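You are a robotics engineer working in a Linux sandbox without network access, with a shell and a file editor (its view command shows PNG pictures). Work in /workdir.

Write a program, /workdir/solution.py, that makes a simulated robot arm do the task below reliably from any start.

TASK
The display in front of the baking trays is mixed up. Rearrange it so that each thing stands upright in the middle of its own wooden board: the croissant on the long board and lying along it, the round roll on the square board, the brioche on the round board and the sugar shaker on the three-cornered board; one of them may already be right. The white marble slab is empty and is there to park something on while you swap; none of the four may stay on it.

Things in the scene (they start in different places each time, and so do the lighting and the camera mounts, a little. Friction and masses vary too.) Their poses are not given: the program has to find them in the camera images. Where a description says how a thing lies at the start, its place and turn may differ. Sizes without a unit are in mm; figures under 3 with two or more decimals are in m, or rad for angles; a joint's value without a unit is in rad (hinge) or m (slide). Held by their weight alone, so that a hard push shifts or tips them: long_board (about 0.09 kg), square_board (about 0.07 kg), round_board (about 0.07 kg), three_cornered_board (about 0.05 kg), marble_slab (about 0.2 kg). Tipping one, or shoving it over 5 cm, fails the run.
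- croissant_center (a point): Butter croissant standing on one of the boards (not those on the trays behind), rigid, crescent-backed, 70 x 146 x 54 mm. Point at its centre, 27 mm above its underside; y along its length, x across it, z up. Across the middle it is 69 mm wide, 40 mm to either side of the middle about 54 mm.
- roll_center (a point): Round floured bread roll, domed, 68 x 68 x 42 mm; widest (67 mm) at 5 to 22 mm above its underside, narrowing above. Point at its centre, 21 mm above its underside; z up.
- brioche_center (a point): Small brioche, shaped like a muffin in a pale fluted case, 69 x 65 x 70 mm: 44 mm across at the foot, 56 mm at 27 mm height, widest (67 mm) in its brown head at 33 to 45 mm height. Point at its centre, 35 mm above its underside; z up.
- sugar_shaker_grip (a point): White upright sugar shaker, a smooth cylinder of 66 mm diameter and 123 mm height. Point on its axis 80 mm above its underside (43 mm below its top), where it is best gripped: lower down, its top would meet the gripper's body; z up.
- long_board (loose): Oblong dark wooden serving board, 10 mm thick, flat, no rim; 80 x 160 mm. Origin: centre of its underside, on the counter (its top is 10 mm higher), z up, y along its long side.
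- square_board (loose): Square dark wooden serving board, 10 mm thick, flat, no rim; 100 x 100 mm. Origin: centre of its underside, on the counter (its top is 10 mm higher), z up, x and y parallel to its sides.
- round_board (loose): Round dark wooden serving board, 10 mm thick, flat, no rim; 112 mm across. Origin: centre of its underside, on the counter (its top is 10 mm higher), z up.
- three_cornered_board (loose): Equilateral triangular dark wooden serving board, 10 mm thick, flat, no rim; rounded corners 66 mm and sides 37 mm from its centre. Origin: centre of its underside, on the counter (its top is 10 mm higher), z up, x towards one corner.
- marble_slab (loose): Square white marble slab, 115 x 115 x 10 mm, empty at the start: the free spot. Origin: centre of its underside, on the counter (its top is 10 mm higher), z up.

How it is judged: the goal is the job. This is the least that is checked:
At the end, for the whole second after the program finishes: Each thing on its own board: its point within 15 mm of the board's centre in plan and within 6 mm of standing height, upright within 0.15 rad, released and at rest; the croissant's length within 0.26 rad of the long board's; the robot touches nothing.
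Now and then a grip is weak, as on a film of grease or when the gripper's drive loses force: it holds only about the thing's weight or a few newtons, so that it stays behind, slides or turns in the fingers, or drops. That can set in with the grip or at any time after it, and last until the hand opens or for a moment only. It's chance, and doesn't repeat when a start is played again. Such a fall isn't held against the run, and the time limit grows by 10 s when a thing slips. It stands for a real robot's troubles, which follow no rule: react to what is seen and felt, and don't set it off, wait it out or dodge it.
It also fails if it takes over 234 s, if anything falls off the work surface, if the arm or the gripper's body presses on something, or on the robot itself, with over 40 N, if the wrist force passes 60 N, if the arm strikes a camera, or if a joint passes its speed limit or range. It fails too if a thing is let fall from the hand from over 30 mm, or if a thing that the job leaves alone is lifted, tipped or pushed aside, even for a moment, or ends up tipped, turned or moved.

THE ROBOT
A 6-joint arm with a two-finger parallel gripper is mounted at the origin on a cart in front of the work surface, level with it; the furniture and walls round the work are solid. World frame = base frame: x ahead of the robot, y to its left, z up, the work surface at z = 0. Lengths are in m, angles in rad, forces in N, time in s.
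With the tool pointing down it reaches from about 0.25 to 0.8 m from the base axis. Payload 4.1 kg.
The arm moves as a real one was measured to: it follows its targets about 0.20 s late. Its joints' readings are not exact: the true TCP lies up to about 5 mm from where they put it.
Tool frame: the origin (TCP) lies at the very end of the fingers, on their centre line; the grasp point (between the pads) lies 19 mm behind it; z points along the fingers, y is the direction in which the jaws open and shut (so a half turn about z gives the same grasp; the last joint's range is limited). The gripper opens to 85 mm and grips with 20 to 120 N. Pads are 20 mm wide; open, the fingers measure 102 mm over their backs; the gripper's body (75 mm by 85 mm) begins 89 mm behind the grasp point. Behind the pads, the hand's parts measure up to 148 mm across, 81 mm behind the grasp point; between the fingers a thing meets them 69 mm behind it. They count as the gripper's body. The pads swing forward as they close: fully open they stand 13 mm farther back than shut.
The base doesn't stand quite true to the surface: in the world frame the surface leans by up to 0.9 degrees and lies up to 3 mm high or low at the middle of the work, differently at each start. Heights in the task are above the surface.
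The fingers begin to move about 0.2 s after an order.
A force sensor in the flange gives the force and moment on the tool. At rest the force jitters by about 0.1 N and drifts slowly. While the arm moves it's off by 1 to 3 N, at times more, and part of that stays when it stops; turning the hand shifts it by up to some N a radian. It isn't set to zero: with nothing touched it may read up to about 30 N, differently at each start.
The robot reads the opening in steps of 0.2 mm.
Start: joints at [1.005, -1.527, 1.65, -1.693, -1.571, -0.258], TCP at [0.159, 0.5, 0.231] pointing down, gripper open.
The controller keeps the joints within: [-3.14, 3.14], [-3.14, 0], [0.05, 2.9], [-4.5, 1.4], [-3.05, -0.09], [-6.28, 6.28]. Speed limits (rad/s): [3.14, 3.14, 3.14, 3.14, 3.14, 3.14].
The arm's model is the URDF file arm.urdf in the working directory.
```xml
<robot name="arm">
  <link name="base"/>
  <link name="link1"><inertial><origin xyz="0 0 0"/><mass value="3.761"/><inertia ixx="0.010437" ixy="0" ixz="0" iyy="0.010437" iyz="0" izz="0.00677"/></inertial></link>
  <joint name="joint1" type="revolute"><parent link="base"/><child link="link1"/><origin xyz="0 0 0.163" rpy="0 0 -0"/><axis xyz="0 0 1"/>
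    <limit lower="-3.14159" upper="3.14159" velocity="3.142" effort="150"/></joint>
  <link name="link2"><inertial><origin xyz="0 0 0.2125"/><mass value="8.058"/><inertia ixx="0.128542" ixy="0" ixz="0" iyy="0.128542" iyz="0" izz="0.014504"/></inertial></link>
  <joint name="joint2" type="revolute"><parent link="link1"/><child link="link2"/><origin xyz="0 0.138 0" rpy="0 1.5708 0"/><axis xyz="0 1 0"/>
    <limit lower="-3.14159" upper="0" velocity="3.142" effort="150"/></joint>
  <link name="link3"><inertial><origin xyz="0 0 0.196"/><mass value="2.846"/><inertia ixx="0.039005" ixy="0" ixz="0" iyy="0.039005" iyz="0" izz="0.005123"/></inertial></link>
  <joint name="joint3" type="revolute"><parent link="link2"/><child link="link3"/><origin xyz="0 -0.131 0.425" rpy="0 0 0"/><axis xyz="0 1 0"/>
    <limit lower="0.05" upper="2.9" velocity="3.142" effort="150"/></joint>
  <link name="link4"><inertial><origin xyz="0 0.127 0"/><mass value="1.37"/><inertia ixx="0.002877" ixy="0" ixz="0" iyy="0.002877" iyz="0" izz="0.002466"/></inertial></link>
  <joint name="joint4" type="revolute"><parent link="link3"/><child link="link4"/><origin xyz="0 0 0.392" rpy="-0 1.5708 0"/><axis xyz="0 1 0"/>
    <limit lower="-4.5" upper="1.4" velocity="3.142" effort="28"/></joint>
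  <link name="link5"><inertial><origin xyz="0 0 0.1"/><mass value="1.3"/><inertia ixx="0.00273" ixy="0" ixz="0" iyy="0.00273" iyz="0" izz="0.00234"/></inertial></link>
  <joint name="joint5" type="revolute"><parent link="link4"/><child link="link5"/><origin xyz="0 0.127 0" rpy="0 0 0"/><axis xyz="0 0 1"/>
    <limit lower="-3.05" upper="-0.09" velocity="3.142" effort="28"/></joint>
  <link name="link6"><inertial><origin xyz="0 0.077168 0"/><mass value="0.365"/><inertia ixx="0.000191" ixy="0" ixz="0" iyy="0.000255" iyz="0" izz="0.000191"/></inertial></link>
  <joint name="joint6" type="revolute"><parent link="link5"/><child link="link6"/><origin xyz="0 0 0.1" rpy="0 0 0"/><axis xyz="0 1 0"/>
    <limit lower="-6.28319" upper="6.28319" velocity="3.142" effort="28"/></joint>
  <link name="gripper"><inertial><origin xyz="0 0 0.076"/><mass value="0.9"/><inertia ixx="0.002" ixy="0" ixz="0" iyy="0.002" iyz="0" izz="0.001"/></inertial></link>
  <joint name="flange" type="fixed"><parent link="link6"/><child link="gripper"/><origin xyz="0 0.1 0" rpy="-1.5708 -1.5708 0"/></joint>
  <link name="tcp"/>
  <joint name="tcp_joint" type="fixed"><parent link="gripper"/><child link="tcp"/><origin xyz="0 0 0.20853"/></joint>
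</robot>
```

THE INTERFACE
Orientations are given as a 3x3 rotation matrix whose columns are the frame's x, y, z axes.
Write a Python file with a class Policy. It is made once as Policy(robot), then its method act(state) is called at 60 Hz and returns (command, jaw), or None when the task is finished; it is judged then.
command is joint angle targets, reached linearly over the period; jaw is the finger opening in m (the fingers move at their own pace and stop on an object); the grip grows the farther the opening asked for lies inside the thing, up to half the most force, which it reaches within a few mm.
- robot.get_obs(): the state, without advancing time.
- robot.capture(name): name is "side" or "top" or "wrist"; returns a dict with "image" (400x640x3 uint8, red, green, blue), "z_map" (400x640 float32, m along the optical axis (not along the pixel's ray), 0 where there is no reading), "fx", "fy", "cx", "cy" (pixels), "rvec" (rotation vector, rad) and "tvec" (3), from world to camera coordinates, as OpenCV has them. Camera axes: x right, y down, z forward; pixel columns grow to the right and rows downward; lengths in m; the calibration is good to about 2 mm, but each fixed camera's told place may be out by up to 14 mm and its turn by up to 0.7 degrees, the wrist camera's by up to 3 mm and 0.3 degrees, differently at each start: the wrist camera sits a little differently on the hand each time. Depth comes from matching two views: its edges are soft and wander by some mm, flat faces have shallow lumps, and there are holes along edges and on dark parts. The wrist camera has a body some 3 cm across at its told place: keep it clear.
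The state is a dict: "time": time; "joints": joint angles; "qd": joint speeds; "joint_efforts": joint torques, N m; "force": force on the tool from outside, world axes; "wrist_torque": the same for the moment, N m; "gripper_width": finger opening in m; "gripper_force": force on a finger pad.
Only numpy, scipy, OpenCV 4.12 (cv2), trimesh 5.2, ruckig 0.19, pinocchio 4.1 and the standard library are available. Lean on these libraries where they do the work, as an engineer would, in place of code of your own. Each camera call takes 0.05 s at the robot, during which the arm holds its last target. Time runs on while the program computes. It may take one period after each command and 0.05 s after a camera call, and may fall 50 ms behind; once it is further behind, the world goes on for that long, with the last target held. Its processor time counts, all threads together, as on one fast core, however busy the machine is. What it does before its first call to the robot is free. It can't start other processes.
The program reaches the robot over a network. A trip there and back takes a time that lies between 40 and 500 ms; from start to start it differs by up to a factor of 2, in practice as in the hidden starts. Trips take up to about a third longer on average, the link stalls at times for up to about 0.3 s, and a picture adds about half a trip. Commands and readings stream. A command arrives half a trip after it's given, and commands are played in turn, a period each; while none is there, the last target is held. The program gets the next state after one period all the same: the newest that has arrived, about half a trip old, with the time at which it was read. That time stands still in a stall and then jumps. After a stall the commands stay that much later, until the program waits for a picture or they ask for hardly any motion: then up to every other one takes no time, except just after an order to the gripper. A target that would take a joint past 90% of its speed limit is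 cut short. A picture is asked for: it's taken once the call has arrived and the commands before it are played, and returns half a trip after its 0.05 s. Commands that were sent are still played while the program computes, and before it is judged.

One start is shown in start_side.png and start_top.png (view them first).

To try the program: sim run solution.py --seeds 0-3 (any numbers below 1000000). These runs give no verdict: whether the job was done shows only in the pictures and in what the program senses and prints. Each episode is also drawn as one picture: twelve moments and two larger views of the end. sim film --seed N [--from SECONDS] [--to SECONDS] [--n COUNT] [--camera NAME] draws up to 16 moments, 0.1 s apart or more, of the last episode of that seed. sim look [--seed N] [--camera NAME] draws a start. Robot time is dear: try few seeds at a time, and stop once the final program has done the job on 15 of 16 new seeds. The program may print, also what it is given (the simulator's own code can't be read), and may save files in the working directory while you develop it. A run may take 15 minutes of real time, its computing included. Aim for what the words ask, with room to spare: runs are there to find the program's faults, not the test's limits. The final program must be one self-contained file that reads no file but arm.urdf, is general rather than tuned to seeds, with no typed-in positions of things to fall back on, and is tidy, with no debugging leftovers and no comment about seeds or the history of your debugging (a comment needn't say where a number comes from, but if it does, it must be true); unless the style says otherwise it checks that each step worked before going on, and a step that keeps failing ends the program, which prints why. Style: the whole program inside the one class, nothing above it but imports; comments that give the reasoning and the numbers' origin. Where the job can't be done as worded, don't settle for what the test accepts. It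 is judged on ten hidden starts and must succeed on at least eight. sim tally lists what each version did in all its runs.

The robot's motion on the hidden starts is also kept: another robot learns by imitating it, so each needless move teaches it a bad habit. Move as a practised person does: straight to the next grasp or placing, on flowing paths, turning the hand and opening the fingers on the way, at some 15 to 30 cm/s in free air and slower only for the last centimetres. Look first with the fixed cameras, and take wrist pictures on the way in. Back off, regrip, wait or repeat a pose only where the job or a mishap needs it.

View /workdir/start_side.png

View /workdir/start_top.png

```bash
cd /workdir; ls -la; sim --help; sim run --help; sim look --help; sim film --help; nproc; python3 -V
```

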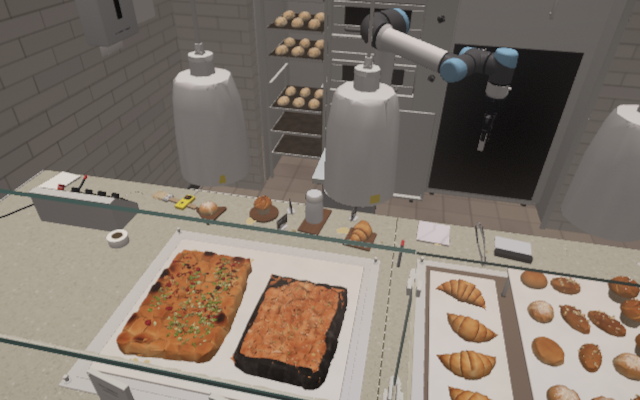

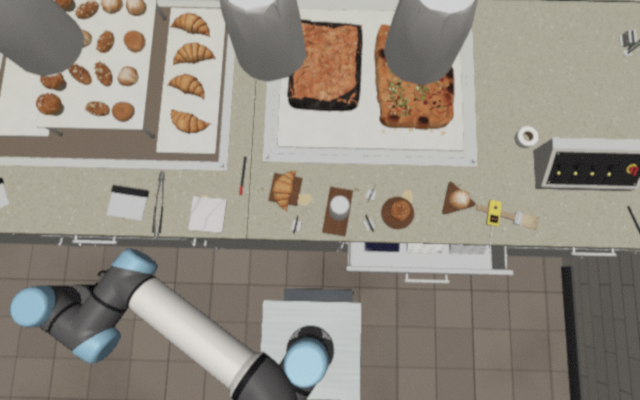

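```text
total 676
drwxr-xr-x  3 agent agent   4096 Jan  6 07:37 .
drwxr-xr-x 23 root  root    4096 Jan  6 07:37 ..
-rw-r--r--  1 agent agent   2854 Jan  1  1970 arm.urdf
drwxr-xr-x  2 agent agent   4096 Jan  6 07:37 pics
-rw-r--r--  1 agent agent 319137 Jan  1  1970 start_side.png
-rw-r--r--  1 agent agent 353093 Jan  1  1970 start_top.png
usage: sim [-h] {run,look,film,tally} ...

positional arguments:
  {run,look,film,tally}

options:
  -h, --help            show this help message and exit
usage: sim run [-h] [--seeds SEEDS] [--film] program

positional arguments:
  program

options:
  -h, --help     show this help message and exit
  --seeds SEEDS
  --film
usage: sim look [-h] [--seed SEED] [--camera CAMERA]

options:
  -h, --help       show this help message and exit
  --seed SEED
  --camera CAMERA
usage: sim film [-h] [--seed SEED] [--from START] [--to STOP] [--n N]
                [--camera CAMERA]

options:
  -h, --help       show this help message and exit
  --seed SEED
  --from START
  --to STOP
  --n N
  --camera CAMERA
4
Python 3.13.15
```

```bash
cd /workdir; for s in 1 2 3; do sim look --seed $s --camera top; done; sim look --seed 1; sim look --seed 1 --camera wrist; ls pics; python3 -c "import matplotlib" ; pip list 2>/dev/null
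```

```text
picture: /workdir/pics/look_1.png
picture: /workdir/pics/look_2.png
picture: /workdir/pics/look_3.png
picture: /workdir/pics/look_4.png
picture: /workdir/pics/look_5.png
look_1.png
look_2.png
look_3.png
look_4.png
look_5.png
Traceback (most recent call last):
  File "<string>", line 1, in <module>
    import matplotlib
ModuleNotFoundError: No module named 'matplotlib'
```

View /workdir/pics/look_1.png

View /workdir/pics/look_2.png

View /workdir/pics/look_3.png

View /workdir/pics/look_4.png

View /workdir/pics/look_5.png

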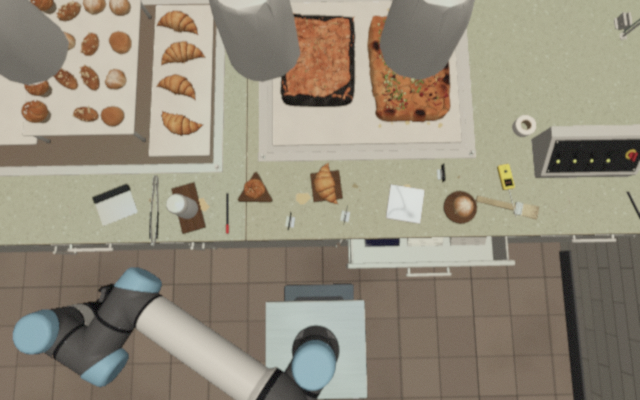

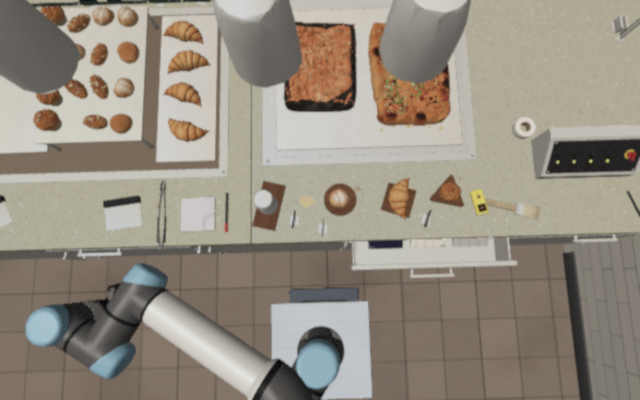

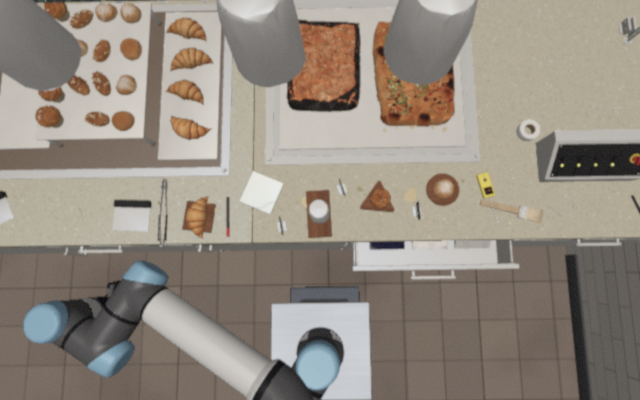

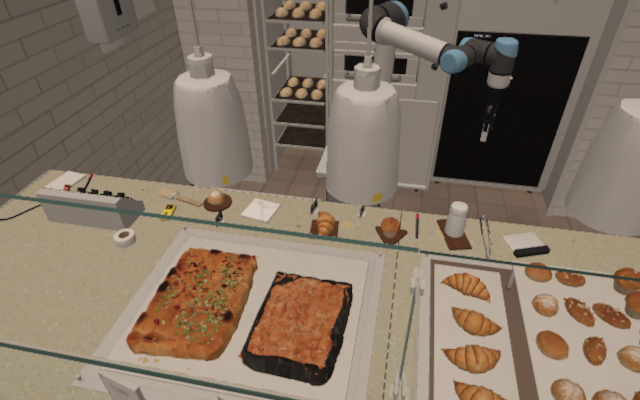

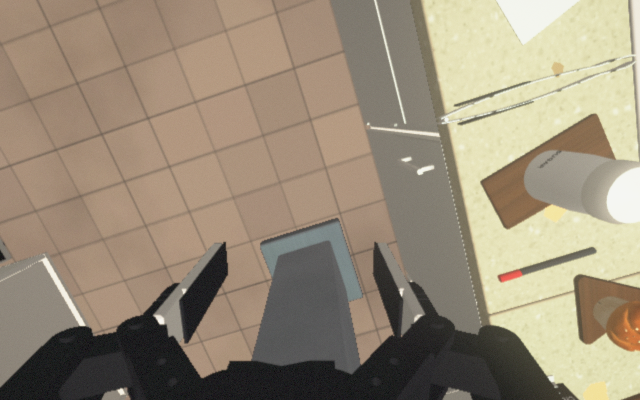

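```bash
cd /workdir; mkdir -p data; cat > probe.py <<'E'
import numpy as np, pickle, time, os
class Policy:
    def __init__(s, robot):
        s.r=robot
        d={'obs':robot.get_obs()}
        for n in ('top','side','wrist'):
            d[n]=robot.capture(n); print(n, robot.get_obs()['time'])
        d['top2']=robot.capture('top')
        print(d['obs'])
        for n in ('top','side','wrist'): print({k:v for k,v in d[n].items() if k not in('image','z_map')})
        pickle.dump(d,open('data/p_%d.pkl'%(time.time()*1000),'wb'))
    def act(s,st):
        return None
E
time sim run probe.py --seeds 0-3; ls data
```

```text
seed 0: ran (3.43 s)
  peaks (forces smoothed over 0.04 s; joint_speed as a share of its limit): {'wrist_N': 0.03, 'joint_speed': 0.0}
  printed:
    top 0.3833
    side 0.9167
    wrist 1.4417
    {'time': 0.0, 'joints': array([ 1.00488 , -1.527108,  1.649652, -1.693188, -1.5708  , -0.258168]), 'qd': array([ 1.36929476e-03, -1.09775435e-03, -2.91906493e-03, -1.18234582e-03,
           -2.69648967e-03,  9.11759445e-05]), 'joint_efforts': array([ 2.18554788e-02, -2.50232304e+01, -2.29560539e+01, -2.56198309e+00,
           -2.27218838e-02,  1.73442029e-02]), 'force': array([  4.82686017,   9.19634465, -15.39871734]), 'wrist_torque': array([ 0.2295436 , -0.2860541 , -0.09762174]), 'gripper_force': 0.0, 'gripper_width': 0.085505}
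    {'fx': 416.35598162816734, 'fy': 416.35598162816734, 'cx': 328.40005174282857, 'cy': 204.85341632408299, 'rvec': array([ 2.12786618, -2.13562991,  0.17067737]), 'tvec': array([-0.02449248,  0.49094496,  1.32055847])}
    {'fx': 435.9424832343455, 'fy': 435.9424832343455, 'cx': 322.81001324000283, 'cy': 202.98668689675628, 'rvec': array([ 1.51036543,  1.83855074, -0.93489248]), 'tvec': array([ 0.1428688 , -0.18212376,  1.96607937])}
    {'fx': 323.775576005515, 'fy': 323.775576005515, 'cx': 318.67010853239833, 'cy': 204.20668258928967, 'rvec': array([-2.84676626,  0.44049589,  0.05961266]), 'tvec': array([-0.0102748 ,  0.47284062,  0.56199124])}
seed 1: ran (3.63 s)
  peaks (forces smoothed over 0.04 s; joint_speed as a share of its limit): {'wrist_N': 0.03, 'joint_speed': 0.0}
  printed:
    top 0.4
    side 0.9917
    wrist 1.5667
    {'time': 0.0, 'joints': array([ 1.004904, -1.527084,  1.649604, -1.693224, -1.570788, -0.258084]), 'qd': array([-0.0002258 ,  0.00044331, -0.00195622, -0.00050647,  0.00388787,
            0.00234958]), 'joint_efforts': array([-3.35876716e-01, -2.44935362e+01, -2.29897673e+01, -2.57906128e+00,
            1.58858700e-02,  4.03964567e-02]), 'force': array([ 1.34714271, -8.82481047, -3.97232342]), 'wrist_torque': array([-0.08698003,  0.03874448, -0.09743419]), 'gripper_force': 0.0, 'gripper_width': 0.085505}
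    {'fx': 416.35598162816734, 'fy': 416.35598162816734, 'cx': 328.40005174282857, 'cy': 204.85341632408299, 'rvec': array([ 2.13411762, -2.1747561 ,  0.14157462]), 'tvec': array([-0.02416259,  0.44855265,  1.32511105])}
    {'fx': 435.9424832343455, 'fy': 435.9424832343455, 'cx': 322.81001324000283, 'cy': 202.98668689675628, 'rvec': array([ 1.51454448,  1.84217441, -0.94380437]), 'tvec': array([ 0.15084057, -0.20080782,  1.99314249])}
    {'fx': 323.775576005515, 'fy': 323.775576005515, 'cx': 318.67010853239833, 'cy': 204.20668258928967, 'rvec': array([-2.84676604,  0.44049574,  0.05961299]), 'tvec': array([-0.01027384,  0.47284142,  0.56198784])}
seed 2: ran (3.3 s)
  peaks (forces smoothed over 0.04 s; joint_speed as a share of its limit): {'wrist_N': 0.04, 'joint_speed': 0.0}
  printed:
    top 0.35
    side 0.85
    wrist 1.35
    {'time': 0.0, 'joints': array([ 1.004952, -1.527084,  1.649628, -1.693188, -1.570824, -0.25806 ]), 'qd': array([-0.00114472, -0.0015202 ,  0.00157423,  0.00173673,  0.00122628,
           -0.00207877]), 'joint_efforts': array([ 1.09381194e-01, -2.52526840e+01, -2.29440450e+01, -2.55745824e+00,
           -1.65469009e-02, -3.12098152e-02]), 'force': array([ -0.36161496,  -3.31538972, -13.23010969]), 'wrist_torque': array([ 0.10784364,  0.18404477, -0.04733004]), 'gripper_force': 0.0, 'gripper_width': 0.085505}
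    {'fx': 416.35598162816734, 'fy': 416.35598162816734, 'cx': 328.40005174282857, 'cy': 204.85341632408299, 'rvec': array([ 2.09112264, -2.15915742,  0.16073451]), 'tvec': array([-0.02087008,  0.47838105,  1.34587453])}
    {'fx': 435.9424832343455, 'fy': 435.9424832343455, 'cx': 322.81001324000283, 'cy': 202.98668689675628, 'rvec': array([ 1.54327624,  1.83772659, -0.90690837]), 'tvec': array([ 0.11152978, -0.23023347,  1.99337176])}
    {'fx': 323.775576005515, 'fy': 323.775576005515, 'cx': 318.67010853239833, 'cy': 204.20668258928967, 'rvec': array([-2.8467661 ,  0.44049631,  0.05961296]), 'tvec': array([-0.01027331,  0.47284617,  0.56198511])}
seed 3: ran (3.06 s)
  peaks (forces smoothed over 0.04 s; joint_speed as a share of its limit): {'wrist_N': 0.03, 'joint_speed': 0.0}
  printed:
    top 0.3083
    side 0.75
    wrist 1.1833
    {'time': 0.0, 'joints': array([ 1.004916, -1.527084,  1.649592, -1.6932  , -1.570752, -0.258096]), 'qd': array([-0.00166311,  0.00174919,  0.00013647,  0.00186507, -0.00045929,
           -0.00179181]), 'joint_efforts': array([ 4.35088174e-01, -2.53742119e+01, -2.29463623e+01, -2.50627941e+00,
            2.68459949e-02, -6.24138009e-03]), 'force': array([4.35825813, 0.02923351, 0.49833427]), 'wrist_torque': array([-0.00543405, -0.05607746, -0.02415984]), 'gripper_force': 0.0, 'gripper_width': 0.085505}
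    {'fx': 416.35598162816734, 'fy': 416.35598162816734, 'cx': 328.40005174282857, 'cy': 204.85341632408299, 'rvec': array([ 2.12068762, -2.14716109,  0.17212021]), 'tvec': array([-0.03873683,  0.46771995,  1.33678656])}
    {'fx': 435.9424832343455, 'fy': 435.9424832343455, 'cx': 322.81001324000283, 'cy': 202.98668689675628, 'rvec': array([ 1.5301629 ,  1.86917605, -0.8891566 ]), 'tvec': array([ 0.11655095, -0.23413136,  1.96561548])}
    {'fx': 323.775576005515, 'fy': 323.775576005515, 'cx': 318.67010853239833, 'cy': 204.20668258928967, 'rvec': array([-2.84676605,  0.44049604,  0.05961285]), 'tvec': array([-0.01027438,  0.47284263,  0.56198948])}
4 run
p_1799221076801.pkl
p_1799221076825.pkl
p_1799221077085.pkl
p_1799221077725.pkl

real	0m7.154s
user	0m0.024s
sys	0m0.004s
```

```bash
cd /workdir; cat > util.py <<'E'
import numpy as np, cv2, pickle, glob
def cloud(c):
    R=cv2.Rodrigues(np.array(c['rvec']))[0]; z=c['z_map']
    v,u=np.mgrid[:400,:640]
    P=np.stack([(u-c['cx'])/c['fx']*z,(v-c['cy'])/c['fy']*z,z],-1)
    return (P-c['tvec'])@R
def pose(c):
    R=cv2.Rodrigues(np.array(c['rvec']))[0]
    return R.T,-R.T@c['tvec']
def col(h,lo,hi,valid=None):
    im=cv2.applyColorMap(np.clip((h-lo)/(hi-lo)*255,0,255).astype(np.uint8),cv2.COLORMAP_TURBO)
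    if valid is not None: im[~valid]=0
    return im
E
cat > v1.py <<'E'
from util import *
import pinocchio as pin
np.set_printoptions(precision=4,suppress=True)
fs=sorted(glob.glob('data/p_*'))
rows=[]
for f in fs:
    d=pickle.load(open(f,'rb')); c=d['top']; P=cloud(c)
    print(pose(c)[1],pose(d['side'])[1])
    sl=np.s_[150:250,130:550]
    rows+= [cv2.resize(c['image'][sl][...,::-1],None,fx=3.5,fy=3.5,interpolation=cv2.INTER_CUBIC),cv2.resize(col(P[...,2],-.02,.08,c['z_map']>0)[sl],None,fx=3.5,fy=3.5,interpolation=0)]
cv2.imwrite('a.png',np.vstack(rows[:4]));cv2.imwrite('b.png',np.vstack(rows[4:]))
m=pin.buildModelFromUrdf('arm.urdf');da=m.createData();pin.framesForwardKinematics(m,da,d['obs']['joints']);T=da.oMf[m.getFrameId('tcp')]
R,p=pose(d['wrist']);print(T.rotation,T.translation);print(T.rotation.T@R,T.rotation.T@(p-T.translation))
rows=[]
for n,lo,hi in (('top',-.05,.8),('side',-.05,.8),('wrist',-.02,.12)):
    c=d[n];P=cloud(c);rows.append(np.hstack([c['image'][...,::-1],col(P[...,2],lo,hi,c['z_map']>0)]))
cv2.imwrite('c.png',np.vstack(rows))
P=cloud(d['top'])
for u,v in [(262,60),(262,78),(420,60),(420,80),(40,50),(320,160),(320,238),(200,200),(440,200),(540,160),(150,140),(100,100)]: print(u,v,P[v,u])
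P=cloud(d['side'])
for u,v in [(362,190),(362,100),(212,170),(610,210),(300,228),(320,226)]: print(u,v,P[v,u])
E
python3 v1.py
```

View /workdir/a.png

View /workdir/c.png

```text
[ 0.2447 -0.0567  1.4063] [1.7147 0.1891 1.031 ]
[ 0.2419 -0.048   1.3951] [1.6764 0.1965 1.0407]
[ 0.2722 -0.0296  1.3721] [1.7228 0.2008 1.0135]
[ 0.2656 -0.0346  1.3834] [1.6926 0.1873 1.0095]
[[ 0.3029  0.953  -0.0001]
 [ 0.953  -0.3029 -0.0001]
 [-0.0002 -0.     -1.    ]] [0.159  0.5003 0.2311]
[[ 0.0006 -0.9655 -0.2604]
 [ 1.      0.0008 -0.0006]
 [ 0.0008 -0.2604  0.9655]] [ 0.0779  0.0102 -0.1883]
262 60 [0.7261 0.1139 0.5443]
262 78 [0.7197 0.1254 0.4735]
420 60 [ 0.7297 -0.2314  0.5334]
420 80 [ 0.7194 -0.2466  0.4591]
40 50 [0.7555 0.6046 0.54  ]
320 160 [0.6477 0.0017 0.022 ]
320 238 [0.3852 0.002  0.0095]
200 200 [0.5023 0.3837 0.0767]
440 200 [ 0.5101 -0.3983  0.0144]
540 160 [ 0.6459 -0.7421  0.0153]
150 140 [0.7088 0.5656 0.0588]
100 100 [0.8175 0.7007 0.1337]
362 190 [0.8824 0.1177 0.4573]
362 100 [0.8599 0.1039 0.6602]
212 170 [ 0.881  -0.2392  0.4661]
610 210 [0.8689 0.6321 0.4667]
300 228 [ 0.5188 -0.1267  0.016 ]
320 226 [ 0.4823 -0.0609  0.0066]
```

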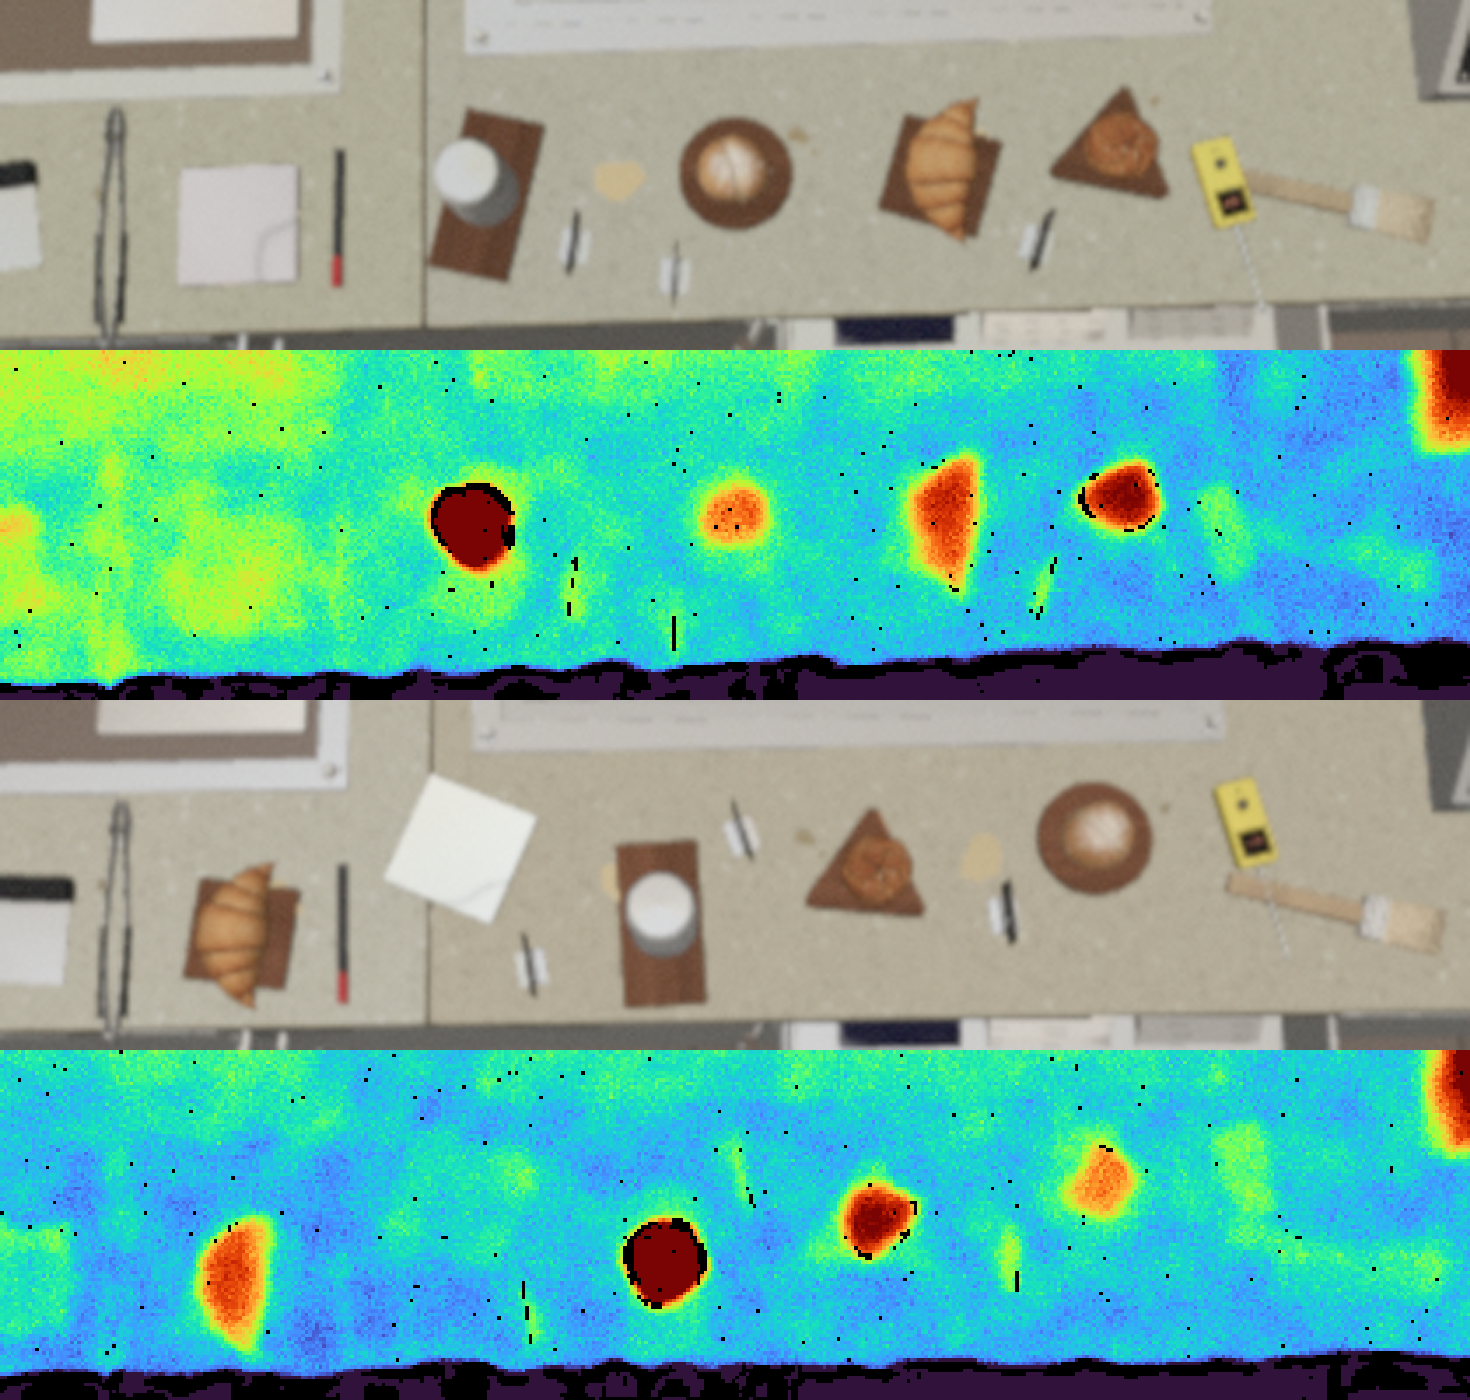

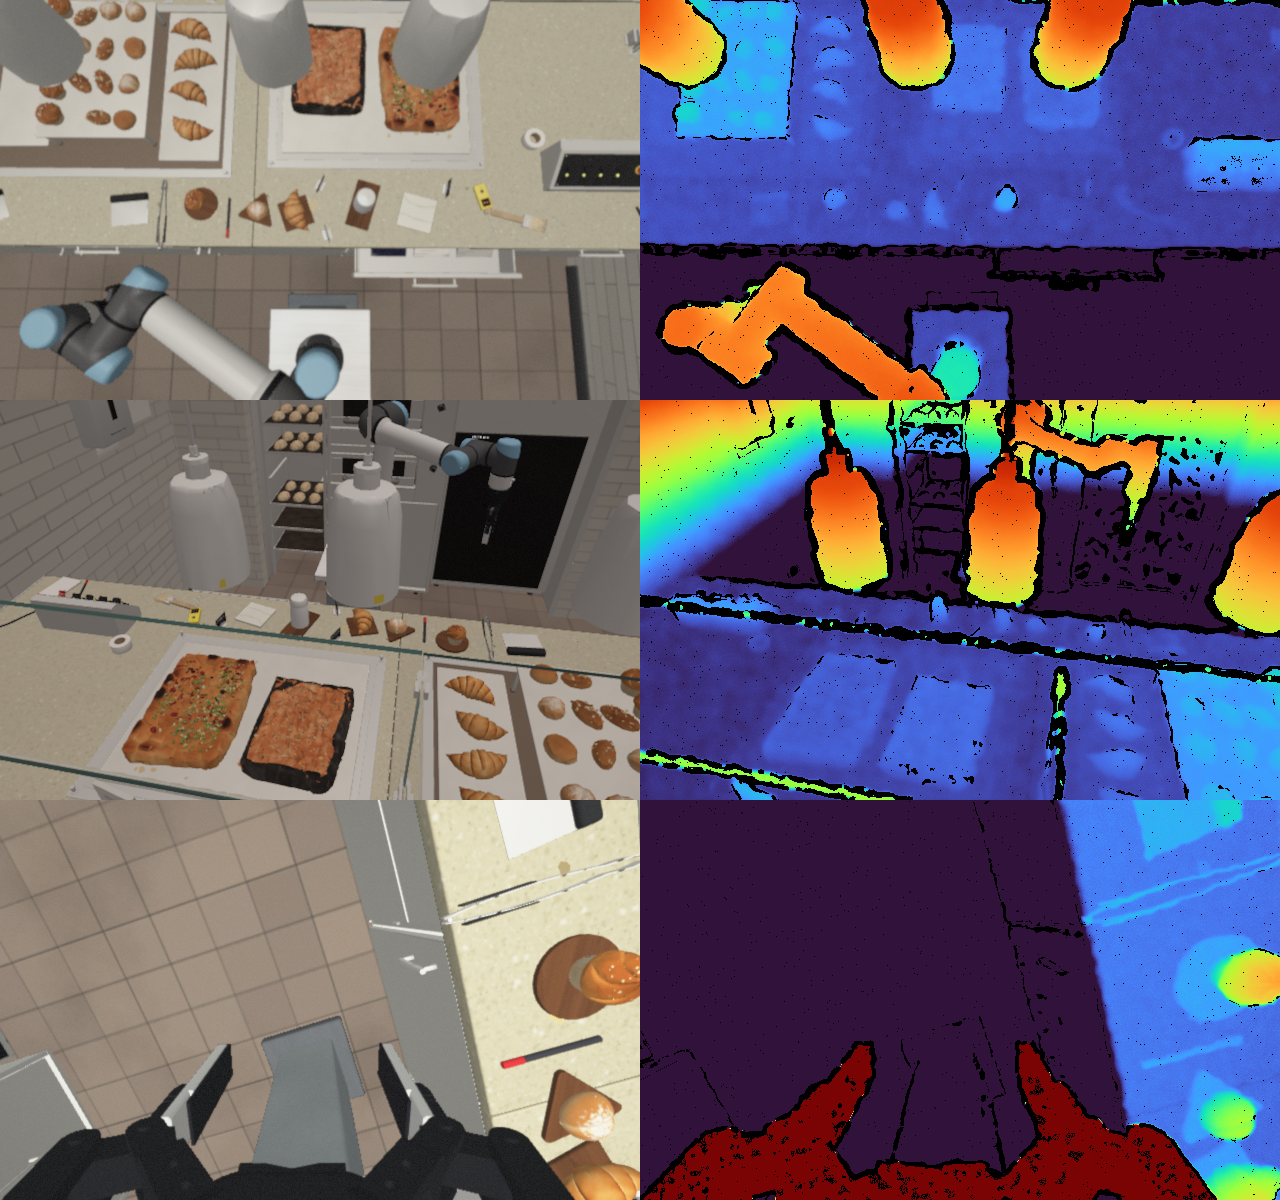

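```bash
cd /workdir; cat > probe2.py <<'E'
import numpy as np, pickle, time, pinocchio as pin
class Policy:
    def __init__(s, robot):
        s.r=robot; s.m=pin.buildModelFromUrdf('arm.urdf'); s.d=s.m.createData(); s.f=s.m.getFrameId('tcp')
        s.g=s.run(); s.log=[]
    def ik(s,p,yaw):
        c,n=np.cos(yaw),np.sin(yaw);T=pin.SE3(np.array([[c,n,0],[n,-c,0],[0,0,-1]]),p)
        for i in range(4):
            J=pin.computeFrameJacobian(s.m,s.d,s.q,s.f);pin.framesForwardKinematics(s.m,s.d,s.q)
            s.q=s.q+np.linalg.solve(J,pin.log6(s.d.oMf[s.f].actInv(T)).vector)
        return s.q
    def run(s):
        s.q=s.st['joints'].copy(); d={'top':s.r.capture('top'),'w0':s.r.capture('wrist'),'q0':s.q,'w':[]}
        a=np.array([.159,.5003,.2311,1.263])
        for i,y in enumerate((.38,.19,0,-.19,-.38)):
            b=np.array([.49,y,.18,0]);n=int(60*(2.2 if i==0 else 1.3))
            for k in range(1,n+1):
                t=k/n;x=a+(b-a)*(10*t**3-15*t**4+6*t**5); yield s.ik(x[:3],x[3]),.085
            a=b; d['w'].append(s.r.capture('wrist'))
            if i==2: d['still']=s.r.capture('wrist'); d['top1']=s.r.capture('top')
        for w in (.067,.04,0):
            for k in range(60): yield s.q,w
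            d['j%g'%w]=s.r.capture('wrist');d['wd%g'%w]=s.st
        d['log']=s.log
        pickle.dump(d,open('data/q_%d.pkl'%(time.time()*1000),'wb'))
    def act(s,st):
        s.st=st; c=next(s.g,None); s.log.append((st,c)); return c
E
sim run probe2.py --seeds 4-5
cat > v2.py <<'E'
from util import *
for j,f in enumerate(sorted(glob.glob('data/q_*'))):
    d=pickle.load(open(f,'rb'));rows=[]
    for c in d['w']:
        P=cloud(c);print(pose(c)[1]);rows.append(np.hstack([c['image'][...,::-1],col(P[...,2],-.02,.1,c['z_map']>0)]))
    print(pose(d['still'])[1])
    cv2.imwrite('ab'[j]+'.png',np.vstack(rows))
cv2.imwrite('c.png',np.vstack([np.hstack([d[k]['image'][...,::-1] for k in ks]) for ks in (('top1','j0.067'),('j0.04','j0'))]))
E
python3 v2.py
```

View /workdir/a.png

View /workdir/b.png

View /workdir/c.png

```text
seed 4: ran (17.84 s)
  peaks (forces smoothed over 0.04 s; joint_speed as a share of its limit): {'wrist_N': 0.99, 'joint_speed': 0.19}
seed 5: ran (17.17 s)
  peaks (forces smoothed over 0.04 s; joint_speed as a share of its limit): {'wrist_N': 0.74, 'joint_speed': 0.19}
seed 4 drawn, picture: /workdir/pics/film_6_4.png
seed 5 drawn, picture: /workdir/pics/film_6_5.png
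2 run
[0.56453585 0.37216127 0.36871867]
[0.5681952  0.18883342 0.36832627]
[ 0.56815512 -0.00233806  0.36821862]
[ 0.56810726 -0.19229742  0.36824225]
[ 0.56805755 -0.38233562  0.36818489]
[ 0.56794012 -0.01013361  0.36822937]
[0.56453038 0.37216177 0.36871992]
[0.56818944 0.18883317 0.3683275 ]
[ 0.56814943 -0.00233838  0.36821982]
[ 0.56810352 -0.19228888  0.36824335]
[ 0.56805215 -0.38233521  0.36818633]
[ 0.56793351 -0.01016701  0.36823114]
```

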